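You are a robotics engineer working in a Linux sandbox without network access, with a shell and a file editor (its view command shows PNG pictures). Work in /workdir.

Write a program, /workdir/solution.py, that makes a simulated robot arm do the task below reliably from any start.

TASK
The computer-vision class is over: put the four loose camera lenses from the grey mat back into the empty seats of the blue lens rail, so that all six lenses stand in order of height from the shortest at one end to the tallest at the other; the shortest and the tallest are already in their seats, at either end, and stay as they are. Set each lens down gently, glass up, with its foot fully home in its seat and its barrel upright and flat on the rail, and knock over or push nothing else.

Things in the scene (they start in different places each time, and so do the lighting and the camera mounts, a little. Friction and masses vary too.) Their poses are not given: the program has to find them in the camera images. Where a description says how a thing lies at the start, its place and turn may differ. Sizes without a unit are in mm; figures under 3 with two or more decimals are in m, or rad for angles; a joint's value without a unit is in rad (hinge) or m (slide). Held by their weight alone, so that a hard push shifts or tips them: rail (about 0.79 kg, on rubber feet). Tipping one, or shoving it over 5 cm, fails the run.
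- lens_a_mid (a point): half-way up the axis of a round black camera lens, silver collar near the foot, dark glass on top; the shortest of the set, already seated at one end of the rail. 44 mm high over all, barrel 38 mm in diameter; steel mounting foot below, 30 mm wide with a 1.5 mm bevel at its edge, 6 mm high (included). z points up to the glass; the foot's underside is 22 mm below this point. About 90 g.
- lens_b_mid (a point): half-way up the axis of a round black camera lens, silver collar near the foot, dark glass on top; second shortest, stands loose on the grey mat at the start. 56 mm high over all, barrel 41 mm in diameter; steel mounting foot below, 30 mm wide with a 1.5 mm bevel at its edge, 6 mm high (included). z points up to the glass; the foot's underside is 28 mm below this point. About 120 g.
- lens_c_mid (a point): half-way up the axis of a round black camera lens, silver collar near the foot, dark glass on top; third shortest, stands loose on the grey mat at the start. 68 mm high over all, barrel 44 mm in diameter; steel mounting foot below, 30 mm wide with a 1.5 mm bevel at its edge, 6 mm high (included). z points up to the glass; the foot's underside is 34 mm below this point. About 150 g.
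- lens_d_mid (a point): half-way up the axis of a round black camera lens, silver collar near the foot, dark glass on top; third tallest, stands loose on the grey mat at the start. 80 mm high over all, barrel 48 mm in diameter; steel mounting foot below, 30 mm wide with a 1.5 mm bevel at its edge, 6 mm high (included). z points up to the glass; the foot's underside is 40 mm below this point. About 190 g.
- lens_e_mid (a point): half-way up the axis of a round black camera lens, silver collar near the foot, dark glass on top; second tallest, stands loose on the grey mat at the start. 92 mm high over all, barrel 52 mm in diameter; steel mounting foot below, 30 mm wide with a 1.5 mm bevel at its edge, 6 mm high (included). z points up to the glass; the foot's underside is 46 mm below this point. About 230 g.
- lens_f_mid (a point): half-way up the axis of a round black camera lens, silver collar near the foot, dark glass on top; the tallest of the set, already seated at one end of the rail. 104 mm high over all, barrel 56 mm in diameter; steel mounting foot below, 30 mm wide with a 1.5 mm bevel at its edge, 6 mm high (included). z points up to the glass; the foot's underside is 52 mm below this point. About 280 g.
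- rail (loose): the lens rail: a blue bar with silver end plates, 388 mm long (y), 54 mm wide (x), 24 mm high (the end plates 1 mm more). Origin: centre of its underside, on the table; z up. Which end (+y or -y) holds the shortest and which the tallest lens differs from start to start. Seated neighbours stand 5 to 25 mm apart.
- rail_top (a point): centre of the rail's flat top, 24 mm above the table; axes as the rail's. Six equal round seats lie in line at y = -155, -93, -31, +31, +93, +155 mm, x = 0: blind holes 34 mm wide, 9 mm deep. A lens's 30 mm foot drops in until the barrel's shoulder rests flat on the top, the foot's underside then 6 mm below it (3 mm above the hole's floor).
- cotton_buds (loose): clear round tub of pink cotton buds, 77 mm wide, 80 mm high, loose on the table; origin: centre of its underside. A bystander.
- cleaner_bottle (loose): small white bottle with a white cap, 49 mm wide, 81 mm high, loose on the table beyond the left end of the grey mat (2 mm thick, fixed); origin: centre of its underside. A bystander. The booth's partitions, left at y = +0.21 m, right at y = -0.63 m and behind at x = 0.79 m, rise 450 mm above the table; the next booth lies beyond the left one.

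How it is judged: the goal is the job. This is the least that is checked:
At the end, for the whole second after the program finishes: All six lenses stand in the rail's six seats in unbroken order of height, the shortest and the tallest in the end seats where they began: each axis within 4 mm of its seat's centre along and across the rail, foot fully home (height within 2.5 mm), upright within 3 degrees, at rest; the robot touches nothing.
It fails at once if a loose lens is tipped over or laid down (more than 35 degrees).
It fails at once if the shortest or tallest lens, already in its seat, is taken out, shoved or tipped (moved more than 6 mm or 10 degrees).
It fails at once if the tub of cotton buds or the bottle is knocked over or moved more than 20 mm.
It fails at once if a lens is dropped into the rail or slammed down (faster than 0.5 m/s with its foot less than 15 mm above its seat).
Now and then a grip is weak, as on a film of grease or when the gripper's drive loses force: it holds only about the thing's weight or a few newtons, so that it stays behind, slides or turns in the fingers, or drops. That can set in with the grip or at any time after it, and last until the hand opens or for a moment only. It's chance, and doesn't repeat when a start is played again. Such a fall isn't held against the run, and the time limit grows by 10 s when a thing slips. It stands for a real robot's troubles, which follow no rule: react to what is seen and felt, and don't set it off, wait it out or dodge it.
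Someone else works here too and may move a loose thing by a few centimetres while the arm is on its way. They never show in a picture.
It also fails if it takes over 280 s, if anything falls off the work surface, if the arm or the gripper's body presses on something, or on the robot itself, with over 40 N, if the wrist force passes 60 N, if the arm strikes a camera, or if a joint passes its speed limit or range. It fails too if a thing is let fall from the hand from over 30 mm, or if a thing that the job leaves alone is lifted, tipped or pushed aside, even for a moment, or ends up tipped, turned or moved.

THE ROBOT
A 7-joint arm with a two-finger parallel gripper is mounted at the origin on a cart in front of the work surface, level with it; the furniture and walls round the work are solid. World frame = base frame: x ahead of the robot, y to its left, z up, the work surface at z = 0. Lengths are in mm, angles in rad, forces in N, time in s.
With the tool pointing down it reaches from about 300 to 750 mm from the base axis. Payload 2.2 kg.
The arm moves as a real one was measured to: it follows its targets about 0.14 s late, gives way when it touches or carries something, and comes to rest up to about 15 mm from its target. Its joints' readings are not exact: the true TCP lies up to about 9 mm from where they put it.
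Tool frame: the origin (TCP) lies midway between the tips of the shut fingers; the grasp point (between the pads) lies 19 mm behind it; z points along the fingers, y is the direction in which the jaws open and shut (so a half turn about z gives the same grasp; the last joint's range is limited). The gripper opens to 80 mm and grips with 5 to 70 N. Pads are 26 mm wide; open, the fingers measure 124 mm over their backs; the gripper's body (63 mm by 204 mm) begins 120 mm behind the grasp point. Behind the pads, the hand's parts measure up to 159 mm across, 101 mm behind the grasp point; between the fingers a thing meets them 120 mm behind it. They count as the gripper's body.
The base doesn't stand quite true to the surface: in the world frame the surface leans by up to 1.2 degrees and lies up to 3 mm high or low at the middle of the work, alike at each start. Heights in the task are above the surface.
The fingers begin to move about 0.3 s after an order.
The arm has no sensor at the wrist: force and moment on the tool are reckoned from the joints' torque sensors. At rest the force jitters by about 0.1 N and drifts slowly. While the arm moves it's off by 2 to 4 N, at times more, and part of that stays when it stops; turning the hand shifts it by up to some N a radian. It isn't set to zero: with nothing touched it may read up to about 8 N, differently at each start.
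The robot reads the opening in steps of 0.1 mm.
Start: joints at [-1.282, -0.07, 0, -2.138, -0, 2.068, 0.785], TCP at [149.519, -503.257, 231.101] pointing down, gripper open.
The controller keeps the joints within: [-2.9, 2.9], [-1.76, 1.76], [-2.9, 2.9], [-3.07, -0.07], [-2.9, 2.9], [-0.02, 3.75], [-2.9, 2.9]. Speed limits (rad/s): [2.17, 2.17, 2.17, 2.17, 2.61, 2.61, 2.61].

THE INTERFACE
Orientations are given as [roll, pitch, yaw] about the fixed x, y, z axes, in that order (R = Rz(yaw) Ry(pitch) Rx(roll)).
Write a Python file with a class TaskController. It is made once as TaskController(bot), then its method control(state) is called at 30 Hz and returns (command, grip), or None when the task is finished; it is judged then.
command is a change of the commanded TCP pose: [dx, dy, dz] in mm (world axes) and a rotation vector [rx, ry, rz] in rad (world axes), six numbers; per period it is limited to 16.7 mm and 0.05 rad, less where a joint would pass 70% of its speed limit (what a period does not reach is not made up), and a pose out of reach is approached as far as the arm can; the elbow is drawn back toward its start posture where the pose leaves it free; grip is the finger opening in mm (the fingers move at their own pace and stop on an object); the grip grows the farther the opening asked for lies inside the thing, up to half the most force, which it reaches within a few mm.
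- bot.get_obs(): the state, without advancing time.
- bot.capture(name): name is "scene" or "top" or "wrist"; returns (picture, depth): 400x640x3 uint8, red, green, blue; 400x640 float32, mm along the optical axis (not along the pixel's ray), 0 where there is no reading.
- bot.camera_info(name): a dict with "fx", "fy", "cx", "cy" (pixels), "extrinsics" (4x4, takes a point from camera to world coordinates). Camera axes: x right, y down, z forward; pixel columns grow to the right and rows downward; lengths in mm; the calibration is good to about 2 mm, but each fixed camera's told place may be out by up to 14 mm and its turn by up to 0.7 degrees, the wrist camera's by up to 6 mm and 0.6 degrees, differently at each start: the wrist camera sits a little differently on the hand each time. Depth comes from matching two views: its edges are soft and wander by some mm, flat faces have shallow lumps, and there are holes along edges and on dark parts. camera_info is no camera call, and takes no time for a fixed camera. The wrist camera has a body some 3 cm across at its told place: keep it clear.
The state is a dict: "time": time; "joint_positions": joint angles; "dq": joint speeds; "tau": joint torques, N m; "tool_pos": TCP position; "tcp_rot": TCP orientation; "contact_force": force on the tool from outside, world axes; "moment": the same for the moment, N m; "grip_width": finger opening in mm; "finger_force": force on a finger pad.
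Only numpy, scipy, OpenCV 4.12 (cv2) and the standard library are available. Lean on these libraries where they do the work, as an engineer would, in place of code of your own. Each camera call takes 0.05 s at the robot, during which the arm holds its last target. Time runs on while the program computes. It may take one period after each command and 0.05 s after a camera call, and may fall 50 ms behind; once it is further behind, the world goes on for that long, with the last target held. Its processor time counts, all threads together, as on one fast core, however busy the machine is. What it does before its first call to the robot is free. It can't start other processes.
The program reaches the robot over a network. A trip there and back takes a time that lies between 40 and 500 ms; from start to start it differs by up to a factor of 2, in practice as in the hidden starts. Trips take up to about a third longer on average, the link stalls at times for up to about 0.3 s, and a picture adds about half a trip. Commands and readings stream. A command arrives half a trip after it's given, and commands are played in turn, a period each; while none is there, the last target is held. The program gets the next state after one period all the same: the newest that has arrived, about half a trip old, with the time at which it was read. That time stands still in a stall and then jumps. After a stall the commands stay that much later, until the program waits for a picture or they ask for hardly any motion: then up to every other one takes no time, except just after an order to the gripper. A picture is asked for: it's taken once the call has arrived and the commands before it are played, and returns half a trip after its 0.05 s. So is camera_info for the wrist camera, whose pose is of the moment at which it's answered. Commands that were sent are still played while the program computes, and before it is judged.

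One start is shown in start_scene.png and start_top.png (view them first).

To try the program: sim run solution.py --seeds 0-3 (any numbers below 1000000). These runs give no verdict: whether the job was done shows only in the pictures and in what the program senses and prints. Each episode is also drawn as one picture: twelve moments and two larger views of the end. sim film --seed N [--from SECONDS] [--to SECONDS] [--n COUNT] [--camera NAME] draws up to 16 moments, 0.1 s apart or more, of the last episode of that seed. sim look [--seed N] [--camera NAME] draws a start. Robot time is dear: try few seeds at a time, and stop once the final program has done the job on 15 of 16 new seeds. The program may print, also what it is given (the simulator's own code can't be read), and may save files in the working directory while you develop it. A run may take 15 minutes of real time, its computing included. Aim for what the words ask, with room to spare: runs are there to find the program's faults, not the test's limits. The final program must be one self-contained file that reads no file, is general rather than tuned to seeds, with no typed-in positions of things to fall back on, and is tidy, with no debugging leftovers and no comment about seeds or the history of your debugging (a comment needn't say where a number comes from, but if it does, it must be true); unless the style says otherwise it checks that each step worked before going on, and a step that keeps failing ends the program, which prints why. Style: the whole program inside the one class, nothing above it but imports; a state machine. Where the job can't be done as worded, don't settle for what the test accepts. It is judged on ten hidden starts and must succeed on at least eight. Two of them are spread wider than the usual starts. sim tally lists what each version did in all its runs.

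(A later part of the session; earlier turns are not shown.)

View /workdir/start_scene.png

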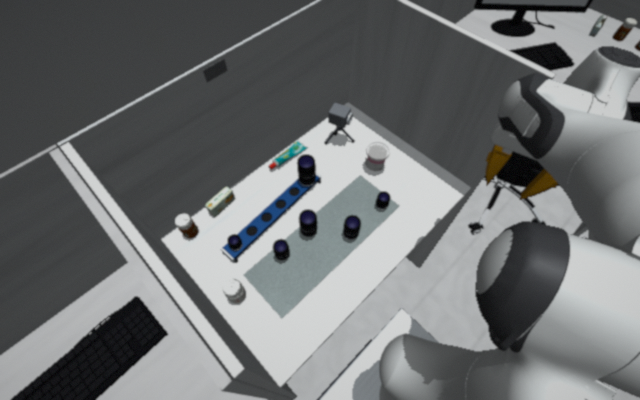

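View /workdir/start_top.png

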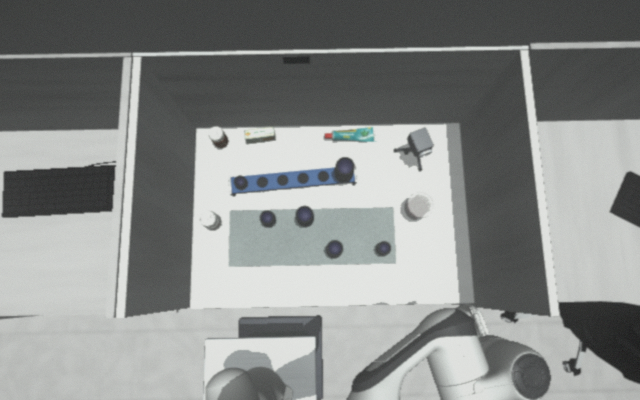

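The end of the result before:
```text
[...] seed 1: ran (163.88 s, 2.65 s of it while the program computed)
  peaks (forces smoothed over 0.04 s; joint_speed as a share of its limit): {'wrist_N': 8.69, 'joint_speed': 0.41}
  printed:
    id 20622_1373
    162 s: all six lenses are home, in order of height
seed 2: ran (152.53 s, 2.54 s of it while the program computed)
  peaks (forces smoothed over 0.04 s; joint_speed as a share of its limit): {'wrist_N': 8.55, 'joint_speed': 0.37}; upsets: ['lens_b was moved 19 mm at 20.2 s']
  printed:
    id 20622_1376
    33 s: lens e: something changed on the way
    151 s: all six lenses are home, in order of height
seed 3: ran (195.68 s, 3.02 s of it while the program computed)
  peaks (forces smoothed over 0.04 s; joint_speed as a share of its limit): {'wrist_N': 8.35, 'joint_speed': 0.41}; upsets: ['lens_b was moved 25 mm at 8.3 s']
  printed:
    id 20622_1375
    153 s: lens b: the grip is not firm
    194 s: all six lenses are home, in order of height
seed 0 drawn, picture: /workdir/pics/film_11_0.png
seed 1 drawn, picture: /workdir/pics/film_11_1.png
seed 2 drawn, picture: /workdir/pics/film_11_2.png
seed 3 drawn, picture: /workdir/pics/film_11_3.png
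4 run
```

```bash
cd /workdir; cat d/r20622_1375.txt | cut -c1-230; grep -h -A2 "== seat\|== inspect" d/r20622_137[136].txt | grep err| cut -c1-230; head -45 d/r20622_1376.txt
```

View /workdir/pics/film_11_3.png

```text
0.0 == survey None
7.1 tips [ 0.2 -0.9 -1.1]
7.1 == scan None
9.5     0 [609.1  82.3  63.8] r0.5 72
9.5     1 [410.1  64.2  58.5] r0.4 72
9.5     2 [486.6 -82.1  70.6] r0.8 64
11.4     2 [486.1 -81.8  69.6] r0.3 72
11.4     5 [ 614.1 -224.2  122. ] r0.6 50
13.4     2 [485.5 -83.1  69. ] r0.2 72
15.4     5 [ 613.  -226.   120.4] r0.4 72
15.4     3 [ 413.8 -317.3   80.5] r0.6 54
15.4     4 [ 485.9 -368.1   92.2] r0.7 72
17.3     3 [ 413.5 -317.7   79.9] r0.4 72
17.3     4 [ 485.8 -368.3   91.8] r0.2 72
17.3 == choose None
20.9   err [-1.1  2.1 -1.9] [ 0.4 -0.1  0.6] L 53 S 1 drail [1.  0.4 0.3] 5:[ 0.1  0.8 -1.5] w80.0 f0 b [ 1.  -1.9  1.8]
20.9 == approach 4
24.3   err [ 5.5 -2.7 -4.8] [-0.4  0.5 -0.7] L 34 S 0 drail [0. 0. 0.] tool [ 4.1 -5.9 69.5] ax [-0.5 -0.2] w80.0 f0 b [-4.   0.5  6.1]
24.3 == descend 4
27.1   err [-2.9  2.5  3.3] [-0.3  0.1 -0.4] L 34 S 0 drail [0. 0. 0.] tool [-1.9  3.  18.5] ax [-0.3  0.4] w76.0 f0 b [-1.3 -1.7  3.1]
30.4   err [-1.2  0.8  1.7] [-0.2  0.  -0.1] L 34 S 0 drail [0. 0. 0.] tool [ -0.2   1.3 -43.1] ax [-0.3  0.4] w76.0 f0 b [-0.3 -2.5  1.5]
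30.4 == grasp 4
32.6   err [-1.1  0.8  1.8] [-0.2  0.  -0.1] L 34 S 0 drail [0. 0. 0.] tool [ -0.1   0.1 -43. ] ax [-0.4  0.5] w49.6 f35 b [-0.3 -2.5  1.5]
32.6 == lift 4
35.8   err [ 1.8 -0.3 -5.5] [ 0.4  0.2 -0.1] L 34 S 0 drail [0. 0. 0.] tool [ -0.2   0.  -43. ] ax [-0.5  0.4] miss [-128.2 -201.9    8.1] w49.6 f35 b [-1.9 -2.2 10.5]
35.8 == carry 4
35.8 route [ 485.  -366.3   32.5] [(array([ 495. , -266.3,   38. ]), 94), (array([ 505. , -166.3,   38. ]), 91), (array([ 613.1, -151.4,   38. ]), 91)]
39.1   err [ 0.4 -2.4 -1.3] [0.6 0.  1. ] L 4 S 1 drail [-0.5  1.8 -1.4] tool [ -0.2  -0.  -43. ] ax [-0.2  0.4] miss [-117.4 -105.6   13.7] w49.6 f35 b [-2.3 -0.  11.7]
42.4   err [-0.6 -0.3 -0.1] [0.2 0.2 0.5] L 24 S 2 drail [0.8 0.5 1.2] tool [ -0.2   0.  -43. ] ax [-0.6  0.4] miss [-109.3   -4.4   13.7] w49.6 f35 b [-1.8  0.2 11.7]
45.8   err [-6.   1.4  5.5] [-0.1 -0.3  0.3] L 24 S 2 drail [-0.1 -0.9  0.6] tool [ -0.2   0.  -43. ] ax [-0.5  0.4] miss [-6.2 12.8 18.7] w49.6 f35 b [ 3.7 -1.   6.8]
45.8 == align 4
48.6   err [-0.2 -0.5  0.6] [-0.4 -0.  -0.7] L 24 S 1 drail [ 0.2  0.1 -0.1] tool [ -0.2   0.  -43. ] ax [-0.3  0.5] miss [-0.4 -1.   6.7] w49.6 f35 b [ 3.8 -0.6  6.2]
50.9   err [ 0.6 -0.4 -0.2] [-0.4  0.1 -0.6] L 24 S 1 drail [-0. -0.  0.] tool [ -0.2  -0.  -43. ] ax [-0.5  0.4] miss [ 0.5 -0.7  5.8] w49.6 f35 b [ 3.3 -0.2  6.4]
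50.9 == seat 4
54.3   err [1.4 0.3 3.4] [-0.2 -0.  -0.3] L 24 S 1 drail [ 0.   0.2 -0.1] tool [ -0.3   0.  -43.1] ax [-0.8  0.5] miss [ 1.5 -0.  -7.5] w49.6 f35 b [ 3.3 -0.2  6.4]
54.3 == release 4
56.8 == choose 4
59.2   err [ 6.5 -1.9 -0.2] [-0.3 -0.1 -0.1] L 245 S 2 drail [-0.5 -1.6  0.3] 4:[ 1.1 -0.3 -1.4] 5:[-0.1  1.4 -1.5] w80.0 f0 b [-2.5  1.5  6.5]
59.2 == approach 3
63.1   err [1.6 1.1 0.7] [ 0.1  0.2 -0.3] L 3 S 0 drail [0. 0. 0.] tool [-1.2 -2.3 86.7] ax [-0.4  0.7] w80.0 f0 b [-3.9  0.5  5.9]
63.1 == descend 3
66.0   err [-3.1  3.3  4.2] [-0.  -0.3  0. ] L 3 S 0 drail [0. 0. 0.] tool [-2.2  3.4 19.6] ax [-0.9  1. ] w72.0 f0 b [-1.1 -2.5  2.1]
69.5   err [-0.8  0.6  1.7] [-0.  -0.2  0.1] L 3 S 0 drail [0. 0. 0.] tool [  0.3   1.2 -43.1] ax [-0.6  0.8] w72.0 f0 b [-0.4 -3.   0.6]
69.5 == grasp 3
71.8   err [-0.7  0.7  1.7] [ 0.  -0.2  0.1] L 3 S 0 drail [0. 0. 0.] tool [  0.2   0.1 -43.1] ax [-0.5  0.6] w45.6 f35 b [-0.4 -3.   0.6]
71.8 == lift 3
74.9   err [ 1.6 -0.7 -5.1] [0.5 0.2 0.4] L 3 S 0 drail [0. 0. 0.] tool [  0.2   0.1 -43.1] ax [-0.5  0.9] miss [-199.1 -212.6    7.9] w45.6 f35 b [-1.8 -2.4  9.2]
74.9 == carry 3
74.9 route [ 413.3 -314.8   32.9] [(array([ 413.3, -314.8,   72. ]), 91), (array([ 493.3, -194.8,   72. ]), 91), (array([573.3, -74.8,  72. ]), 91), (array([612.2, -93.2,  72. ]), 91), (array([612.2, -93.2,  38. ]), 91)]
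77.6   err [ 0.1 -0.   0.4] [0.3 0.  0.5] L 3 S 0 drail [0. 0. 0.] tool [  0.2   0.1 -43.1] ax [-0.7  0.8] miss [-199.1 -212.5   47.5] w45.6 f35 b [-1.8 -2.3  8.8]
81.3   err [-5.1 -0.7  4.3] [ 0.1 -0.2  0.4] L 3 S 1 drail [-0.5  1.5 -1.1] tool [  0.2   0.1 -43. ] ax [-0.5  0.7] miss [-123.7  -94.8   52.4] w45.6 f35 b [ 2.8 -1.7  5. ]
85.3   err [-1.1 -1.8 -0.4] [-0.2 -0.   0.2] L 23 S 2 drail [1.2 0.1 1.5] tool [  0.2   0.1 -43.1] ax [-0.6  0.7] miss [-41.   23.8  46.2] w45.6 f35 b [ 3.8 -0.   5.3]
88.0   err [-0.1 -0.6 -0.4] [-0.5  0.  -0.9] L 23 S 2 drail [-0.  -0.4  0.1] tool [  0.2   0.1 -43. ] ax [-0.4  0.6] miss [-1.   6.8 46.1] w45.6 f35 b [3.9 0.5 5.7]
90.6   err [ 1.7 -0.2 -0.7] [-0.2  0.1 -0.5] L 23 S 2 drail [ 0.   0.5 -0. ] tool [  0.2   0.1 -43. ] ax [-0.6  0.7] miss [ 0.7  6.9 11.8] w45.6 f35 b [2.3 0.7 6.4]
90.6 == align 3
93.1   err [-0.1  0.3  1.1] [-0.1  0.1 -0.3] L 23 S 1 drail [ 0.   0.1 -0.1] tool [  0.2   0.1 -43. ] ax [-0.5  0.7] miss [-0.2  0.1  7.2] w45.6 f35 b [2.4 0.4 5.4]
93.1 == seat 3
96.6   err [0.8 0.5 3.4] [ 0.  -0.1 -0. ] L 23 S 1 drail [-0.   0.2 -0.1] tool [  0.1   0.1 -43.1] ax [-0.7  1. ] miss [ 0.8  0.2 -7.5] w45.6 f35 b [2.4 0.4 5.4]
96.6 == release 3
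99.1 == choose 3
101.5   err [ 5.7 -1.  -1.1] [-0.  -0.1  0.4] L 234 S 2 drail [-0.2 -1.6  0.3] 3:[ 0.6 -0.1 -1.3] 4:[ 0.9  0.2 -1.5] w80.0 f0 b [-2.7  1.3  6.3]
101.5 == approach 2
104.5   err [1.6 1.4 0. ] [ 0.1  0.3 -0.2] L 2 S 2 drail [-0.   1.2 -0.2] tool [-0.4 -2.3 95.5] ax [-0.8  0.6] w80.0 f0 b [-4.2  0.   6.3]
104.5 == descend 2
107.5   err [-4.7  1.6  5.5] [ 0.1 -0.4 -0.1] L 2 S 2 drail [-0.   1.4 -0.2] tool [-0.4  4.4 21. ] ax [-0.5  0.9] w68.0 f0 b [ 0.  -1.4  1.4]
109.9   err [-1.3 -0.1  0.4] [ 0.1 -0.2  0. ] L 2 S 2 drail [0.  0.1 0. ] tool [ 0.1  1.3 15.3] ax [-1.2  0.7] w68.0 f0 b [ 1.2 -1.4  1. ]
113.2   err [ 0.7 -0.7  0.6] [ 0.  -0.1  0.1] L 2 S 0 drail [0. 0. 0.] tool [  1.8  -0.6 -44.2] ax [-0.7  0.3] w68.0 f0 b [ 0.5 -0.7  0.5]
113.2 == grasp 2
115.6   err [ 0.7 -0.7  0.6] [ 0.  -0.1  0.1] L 2 S 0 drail [0. 0. 0.] tool [  1.8   0.  -44.2] ax [-1.   0.6] w41.5 f35 b [ 0.5 -0.7  0.5]
115.6 == lift 2
118.8   err [ 1.7 -0.5 -4.9] [0.2 0.5 0.3] L 2 S 1 drail [ 0.1  0.3 -0.1] tool [  1.8   0.  -44.1] ax [-0.9  0.5] miss [-123.4  -41.2    8. ] w41.5 f35 b [-1.  -0.3  8.9]
118.8 == carry 2
118.8 route [488.3 -78.1  33.1] [(array([568.3, -18.1,  38. ]), 91), (array([611.6, -31.9,  38. ]), 91)]
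122.0   err [-4.6 -0.6  5.1] [ 0.2 -0.1  0.6] L 2 S 1 drail [ 0.6 -0.4  1. ] tool [  1.8   0.  -44.1] ax [-0.7  0.2] miss [-48.7  18.8  17. ] w41.5 f35 b [3.1 0.2 4.3]
124.5   err [-0.2  0.3 -0.1] [-0.1 -0.1 -0.4] L 2 S 1 drail [ 0.  -0.5  0. ] tool [  1.8   0.  -44.1] ax [-0.9  0.3] miss [-0.9  6.2 11.8] w41.5 f35 b [ 3.3 -0.1  4.4]
124.5 == align 2
127.0   err [ 0.9 -0.1  0.3] [-0.3  0.  -0.6] L 2 S 1 drail [-0.1  0.1 -0.1] tool [  1.8   0.  -44.1] ax [-1.   0.5] miss [ 0.9 -0.3  6.3] w41.5 f35 b [2.5 0.  4.2]
129.4   err [ 0.8 -0.4 -1.2] [-0.3  0.1 -0.2] L 2 S 1 drail [ 0.  0. -0.] tool [  1.8  -0.  -44.1] ax [-1.   0.5] miss [ 0.8 -0.5  4.8] w41.5 f35 b [1.8 0.4 5.3]
129.4 == seat 2
132.6   err [ 1.1 -0.1  3.3] [-0.1 -0.1 -0. ] L 2 S 1 drail [-0.   0.2 -0.1] tool [  1.7   0.  -44.2] ax [-1.2  0.7] miss [ 1.2 -0.3 -7.6] w41.5 f35 b [1.8 0.4 5.3]
132.6 == release 2
135.3 == choose 2
137.7   err [ 5.5 -1.1 -1.4] [-0.1 -0.   0.4] L 0123 S 1 drail [-0.  -1.8  0.4] 0:[-0.3 -0.5 -1.1] 2:[ 0.9 -0.5 -1.3] 3:[ 0.4  0.5 -1.4] w80.0 f0 b [-3.2  1.4  6.6]
137.7 == approach 1
141.3   err [ 1.2 -0.6  0.4] [0.1 0.5 0.8] L 1 S 1 drail [0.5 2.6 0.5] tool [  3.5  -1.7 106.5] ax [-1.  -0.5] w80.0 f0 b [-4.3  1.9  6.3]
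141.3 == descend 1
144.4   err [-4.5  0.4  5.9] [ 0.4 -0.5  0. ] L 1 S 0 drail [0. 0. 0.] tool [ 0.7  4.  21.3] ax [-0.7  1.8] w65.0 f0 b [-0.2  1.5  0.9]
146.8   err [-1.3 -0.3  1.2] [ 0.1 -0.3 -0. ] L 1 S 0 drail [0. 0. 0.] tool [ 0.3  1.3 16.2] ax [-1.4  1.1] w65.0 f0 b [ 0.9  1.7 -0.2]
149.9   err [ 0.7 -0.2 -0.1] [-0.2 -0.2 -0.2] L 1 S 0 drail [0. 0. 0.] tool [  1.1  -0.8 -37.9] ax [-1.5  0.3] w65.0 f0 b [ 0.3  1.9 -0.1]
149.9 == grasp 1
152.1   err [ 0.8 -0.2 -0.1] [-0.2 -0.2 -0.2] L 1 S 0 drail [0. 0. 0.] tool [  1.1   0.  -37.9] ax [-1.6  0.9] w40.1 f5 b [ 0.3  1.9 -0.1]
153.1 RETRY the grip is not firm descend
153.1 == descend 1
155.8   err [ 3.   0.3 -5.7] [-0.2  0.4 -0.4] L 1 S 0 drail [0. 0. 0.] tool [-1.  -2.7  9.1] ax [-1.7  0.5] w65.0 f0 b [-2.4  1.7  5. ]
158.8   err [-2.5 -0.   5.5] [ 0.1 -0.3 -0.1] L 1 S 0 drail [0. 0. 0.] tool [  0.6   2.3 -32.2] ax [-0.8  0.9] w65.0 f0 b [-0.2  1.7  0.1]
161.3   err [-0.6 -0.1  0.6] [ 0.  -0.1  0. ] L 1 S 0 drail [0. 0. 0.] tool [  0.2   0.7 -37.3] ax [-1.4  0.1] w65.0 f0 b [ 0.3  1.7 -0.4]
161.3 == grasp 1
163.4   err [-0.6 -0.1  0.6] [ 0.  -0.1  0. ] L 1 S 0 drail [0. 0. 0.] tool [  0.2  -0.  -37.4] ax [-0.8  0.2] w38.2 f27 b [ 0.3  1.7 -0.4]
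163.4 == lift 1
166.5   err [ 2.   1.  -4.4] [-0.   0.6  0.2] L 1 S 0 drail [0. 0. 0.] tool [  0.2   0.  -37.3] ax [-1.4  0.1] miss [-200.5   46.9    6.8] w38.2 f27 b [-1.5  0.8  7.5]
166.5 == carry 1
166.5 route [411.1  72.   33.6] [(array([471.1,  26.6,  38. ]), 91), (array([611.5,  26.6,  38. ]), 91)]
169.4   err [-4.3  2.7  5.3] [-0.  -0.2 -0.4] L 1 S 0 drail [0. 0. 0.] tool [  0.2   0.  -37.3] ax [-1.2  0.6] miss [-144.7    4.2   16.5] w38.2 f27 b [ 2.4 -1.6  2.7]
173.2   err [-0.6 -1.6 -0.1] [-0.5 -0.1 -0.2] L 01 S 0 drail [-0.4 -0.2 -0.2] tool [  0.2  -0.  -37.2] ax [-1.5  0.1] miss [-0.3 -0.1 11.3] w38.2 f27 b [ 3.  -0.2  2.8]
173.2 == align 1
175.7   err [ 1.2 -0.  -0.1] [-0.2  0.1 -0.1] L 01 S 0 drail [ 0.   0.1 -0.1] tool [  0.2  -0.  -37.3] ax [-1.   0.3] miss [ 1.1 -0.2  6. ] w38.2 f27 b [ 1.9 -0.1  2.9]
177.9   err [ 1.   0.2 -1.2] [-0.1  0.1 -0. ] L 01 S 0 drail [-0. -0.  0.] tool [  0.2   0.  -37.3] ax [-1.1  0.2] miss [1.  0.2 4.7] w38.2 f27 b [ 1.1 -0.3  4. ]
177.9 == seat 1
181.3   err [ 0.3 -0.5  2.1] [ 0.1 -0.1  0. ] L 01 S 0 drail [-0.   0.1 -0.1] tool [  0.4   0.  -38.9] ax [-1.4  1. ] miss [ 0.4 -0.6 -8.8] w38.2 f27 b [ 1.1 -0.3  4. ]
181.3 == release 1
184.1 == choose 1
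184.1 == inspect 1
187.0   err [0.  1.  1.9] [ 0.1 -0.1 -0. ] L 1234 S 0 drail [-0.7 -3.4 -0.7] 1:[ 0.2 -1.1 -1.1] 2:[ 1.1 -0.7 -1.3] 3:[ 0.4  0.4 -1.4] 4:[ 0.8  0.7 -1.6] w80.0 f0 b [ 1.  -1.2  2.2]
190.0   err [ 5.  -0.  -4.6] [0.9 0.1 0.9] L 012 S 0 drail [1.  1.6 1.1] 0:[-0.3 -0.6 -1. ] 1:[ 0.1 -1.  -1.2] 2:[ 1.1 -0.7 -1.3] w80.0 f0 b [-3.5 -1.2  6.4]
194.1   err [-5.   1.9  4.3] [-0.2 -0.1 -0.6] L 345 S 0 drail [-1.4 -2.5 -2.5] 3:[ 0.3 -0.4 -1.1] 4:[ 1.1  0.1 -1.4] 5:[-0.2  1.8 -1.6] w80.0 f0 b [ 1.  -2.9  2.5]
53.2   err [-0.2  0.2  3.9] [ 0.1 -0.1  0.2] L 42 S 1 drail [ 0.1  0.2 -0.1] tool [  2.4  -0.2 -43.7] ax [-1.4  0.6] miss [-0.2  0.1 -7. ] w49.6 f35 b [ 0.8 -3.2  7.6]
89.6   err [-0.8  0.7  3.9] [-0.1 -0.1 -0.5] L 3 S 1 drail [ 0.1  0.2 -0. ] tool [  0.4  -0.3 -43.2] ax [-1.1  0.6] miss [-0.8  0.4 -7. ] w45.6 f35 b [ 1.4 -0.   8.1]
122.5   err [ 1.4 -0.5  0.9] [-0.2 -0.1  0.1] L 2 S 1 drail [0.1 0.2 0. ] tool [  0.9  -0.3 -46.9] ax [-1.3  0.6] miss [  1.4  -0.9 -10.1] w41.7 f19 b [ 3.5 -1.   4. ]
165.7   err [-0.1  0.5  3.8] [-0.1 -0.1 -0.3] L 01 S 0 drail [-0.   0.2 -0.1] tool [  1.9  -0.3 -38.8] ax [-1.6  0.8] miss [-0.   0.3 -7.1] w37.8 f35 b [1.2 1.  6.7]
171.4   err [-1.   2.3  4.8] [-0.1 -0.1 -0.4] L 1234 S 0 drail [-2.1 -2.3 -1.3] 1:[-0.7 -0.2 -1. ] 2:[ 1.1 -0.1 -1.1] 3:[-1.2  0.6 -1.1] 4:[-0.9  0.6 -1.2] w80.0 f0 b [ 2.1 -1.1  2.4]
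174.3   err [ 6.1 -0.3 -4.6] [ 0.8 -0.2  0.9] L 012 S 0 drail [1.8 0.6 1.1] 0:[-0.5  0.  -1.1] 1:[-0.6 -0.2 -0.9] 2:[ 1.  -0.  -1.1] w80.0 f0 b [-3.4 -0.8  6.5]
47.1   err [1.3 0.1 4.2] [-0.   0.  -0.1] L 42 S 1 drail [-0.1  0.   0. ] tool [  1.9  -0.5 -43.6] ax [-0.8  0.4] miss [ 1.6  0.1 -6.8] w49.6 f35 b [ 2.9 -3.3  6.5]
78.7   err [ 1.5 -0.2  4.1] [-0.1 -0.  -0.1] L 3 S 1 drail [-0.1  0.2  0. ] tool [  1.1  -0.5 -44.8] ax [-1.   0.6] miss [ 1.8 -0.4 -6.9] w45.6 f35 b [ 2.9 -1.2  4.6]
113.5   err [2.  0.1 4. ] [-0.2 -0.1 -0.6] L 2 S 1 drail [-0.1  0.1  0. ] tool [  1.6  -0.5 -45.1] ax [-0.7  0.6] miss [ 2.1 -0.3 -7. ] w41.5 f35 b [2.9 0.8 3.2]
150.8   err [2.1 0.9 4.1] [-0.1 -0.1 -0.7] L 01 S 0 drail [-0.1  0.2  0. ] tool [ -0.1  -0.4 -36.9] ax [-1.   1.1] miss [ 2.2  0.6 -6.9] w38.5 f35 b [2.3 2.  3. ]
156.1   err [ 6.7  0.7 -4.1] [-0.1  0.1 -0.2] L 012 S 0 drail [ 0.4 -1.7 -0.5] 0:[-0.3  0.7 -0.9] 1:[ 1.5  0.2 -0.8] 2:[ 1.5 -0.  -1. ] w80.0 f0 b [-3.8  1.3  6.7]
159.1   err [-5.6  2.9  5.1] [-0.2 -0.2 -0.7] L 1234 S 0 drail [-1.6 -0.4 -1.3] 1:[ 1.6 -0.  -0.9] 2:[ 1.3 -0.2 -0.9] 3:[ 1.1 -0.5 -0.9] 4:[ 1.3  0.2 -0.8] w80.0 f0 b [ 1.3 -1.3  2.2]
41.5   err [1.8 0.3 3.8] [-0.2  0.1 -0.3] L 14 S 1 drail [-0.1  0.1 -0. ] tool [  0.5  -0.7 -43.5] ax [-1.   0.2] miss [ 1.9 -0.1 -7.2] w49.6 f35 b [ 3.7 -1.3  6. ]
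69.2   err [1.3 0.1 3.7] [-0.   0.  -0.1] L 31 S 1 drail [-0.2  0.  -0.1] tool [  1.5  -0.7 -43.3] ax [-1.3  0.4] miss [ 1.6  0.1 -7.3] w45.6 f35 b [ 3.2 -2.3  5.5]
108.7   err [1.2 0.4 3.6] [-0.2 -0.1 -0.5] L 2 S 1 drail [-0.1  0.2 -0.1] tool [ -0.1  -0.7 -43.6] ax [-1.8  0.3] miss [ 1.4  0.2 -7.4] w41.5 f35 b [1.9 0.4 4.8]
138.8   err [2.2 0.8 3.6] [-0.1 -0.1 -0.2] L 01 S 0 drail [-0.1  0.2 -0.1] tool [  1.   -0.6 -36.7] ax [-2.2  0.3] miss [ 2.4  0.5 -7.3] w38.5 f35 b [2.8 1.2 3.5]
144.2   err [ 4.2  2.1 -1.1] [-0.4  0.1 -0.8] L 1234 S 0 drail [ 0.9 -2.7 -0.9] 1:[ 1.5  0.2 -1.1] 2:[ 0.6 -0.1 -1.2] 3:[ 1.1  0.2 -1.2] 4:[ 1.   0.7 -1.3] w80.0 f0 b [-0.9 -0.7  4.5]
147.1   err [ 2.6  0.2 -1.7] [0.6 0.  0.5] L 012 S 0 drail [0.5 1.2 0.7] 0:[-0.3 -0.3 -1. ] 1:[ 1.5  0.2 -1.2] 2:[ 0.6  0.1 -1.1] w80.0 f0 b [-3.3 -0.9  6. ]
0.0 == survey None
6.5 tips [-4.   0.7  0.1]
6.5 == scan None
8.5     0 [614.8  25.1  62.9] r0.6 72
8.5     3 [442.9 -31.7  82. ] r0.7 72
10.2     3 [442.5 -30.8  81.3] r0.6 72
10.2     1 [ 448.9 -160.6   57.4] r0.8 72
10.2     5 [ 573.7 -278.6  121.8] r0.4 48
11.9     1 [ 448.7 -161.4   57.1] r0.7 72
11.9     5 [ 573.8 -279.5  121.3] r0.6 72
11.9     4 [ 425.4 -297.5   93.3] r0.8 45
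13.7     5 [ 573.6 -280.8  120.5] r0.5 72
13.7     4 [ 425.  -298.6   92.6] r0.6 72
13.7     2 [ 419.8 -376.6   68.5] r0.7 72
13.7 == choose None
16.4   err [ 0.6  1.5 -3. ] [0.2 0.  0.8] L 154 S 2 drail [-0.1  1.4 -0.1] 5:[-0.2  0.7 -1. ] w80.0 f0 b [-0.5 -1.4  2.7]
16.4 == approach 4
19.3   err [ 4.5 -0.9 -3.4] [ 0.1  0.4 -0.9] L 42 S 1 drail [-0.2  0.3  0.4] tool [-0.2 -5.5 69. ] ax [-0.1 -0.1] w80.0 f0 b [-4.6 -0.5  5.7]
19.3 == descend 4
21.7   err [-3.9  2.4  4.1] [-0.3 -0.  -0.3] L 42 S 1 drail [-0.1  0.8  0.1] tool [-0.8  3.9 19. ] ax [-0.6  0.2] w76.0 f0 b [-1.1 -2.6  2. ]
24.9   err [-0.8  0.2  1.4] [-0.2 -0.  -0. ] L 4 S 0 drail [0. 0. 0.] tool [  0.6   0.6 -43.6] ax [-0.5  0.2] w76.0 f0 b [-0.4 -2.8  0.8]
24.9 == grasp 4
26.8   err [-0.7  0.2  1.4] [-0.2 -0.1 -0. ] L 4 S 0 drail [0. 0. 0.] tool [  0.6  -0.6 -43.6] ax [-0.5 -0.1] w49.6 f35 b [-0.4 -2.8  0.8]
26.8 == lift 4
29.6   err [ 1.1 -0.3 -5.5] [0.4 0.4 0.2] L 4 S 0 drail [0. 0. 0.] tool [  0.6  -0.6 -43.5] ax [-0.8 -0.1] miss [-157.6  -77.8    8.4] w49.6 f35 b [-1.4 -2.6  9.7]
29.6 == carry 4
29.6 route [ 423.6 -295.3   32.5] [(array([ 523.6, -175.3,   38. ]), 83), (array([ 583. , -204.6,   38. ]), 83)]
33.4   err [-5.8 -1.2  4.6] [ 0.1 -0.1  0.7] L 14 S 2 drail [0.6 0.4 0.7] tool [  0.5  -0.7 -43.5] ax [-0.7  0.3] miss [-63.9  40.7  17.7] w49.6 f35 b [ 3.8 -1.5  5.6]
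33.4 RETRY something changed on the way carry
33.4 == carry 4
33.4 route [ 517.9 -176.4   42.6] [(array([ 583.6, -204.2,   38. ]), 83)]
36.1   err [-0.4  0.  -0.3] [ 0.  -0.1  0.3] L 14 S 2 drail [-0.2 -0.3 -0.5] tool [  0.6  -0.7 -43.5] ax [-0.6  0.1] miss [ 1.6 13.2 13.4] w49.6 f35 b [ 4.1 -1.5  5.9]
36.1 == align 4
38.4   err [ 0.4 -0.3 -0.1] [-0.3  0.2 -0.8] L 14 S 1 drail [-0.   0.1 -0.1] tool [  0.6  -0.7 -43.5] ax [-0.7  0.2] miss [ 0.3 -0.6  6. ] w49.6 f35 b [ 3.7 -1.3  6. ]
38.4 == seat 4
41.5   err [1.8 0.3 3.8] [-0.2  0.1 -0.3] L 14 S 1 drail [-0.1  0.1 -0. ] tool [  0.5  -0.7 -43.5] ax [-1.   0.2] miss [ 1.9 -0.1 -7.2] w49.6 f35 b [ 3.7 -1.3  6. ]
41.5 == release 4
43.8 == choose 4
46.0   err [ 5.9 -2.9 -0. ] [-0.3 -0.1 -0.1] L 145 S 2 drail [ 0.5 -1.2 -0.1] 4:[ 1.3 -0.2 -1.1] 5:[-0.3  1.3 -1.1] w80.0 f0 b [-1.5  1.4  6. ]
46.0 == approach 3
49.3   err [ 2.  -0.5 -0.1] [0.2 0.3 0.8] L 031 S 2 drail [1.4 1.4 2.3] tool [ 2.2 -2.2 82.2] ax [-0.6 -0.3] w80.0 f0 b [-3.3  1.8  6.1]
49.3 == descend 3
52.0   err [-3.9  1.3  5.1] [ 0.3 -0.5  0.1] L 3 S 2 drail [-0.6  0.8  0.1] tool [-0.2  3.2 20. ] ax [-0.3  0.8] w72.0 f0 b [0.2 0.7 1.5]
55.1   err [-0.5 -0.7  1.5] [-0.1 -0.3 -0. ] L 3 S 0 drail [0. 0. 0.] tool [  1.5  -0.  -43.4] ax [-1.4  0.5] w72.0 f0 b [0.7 1.2 0.1]
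55.1 == grasp 3
```

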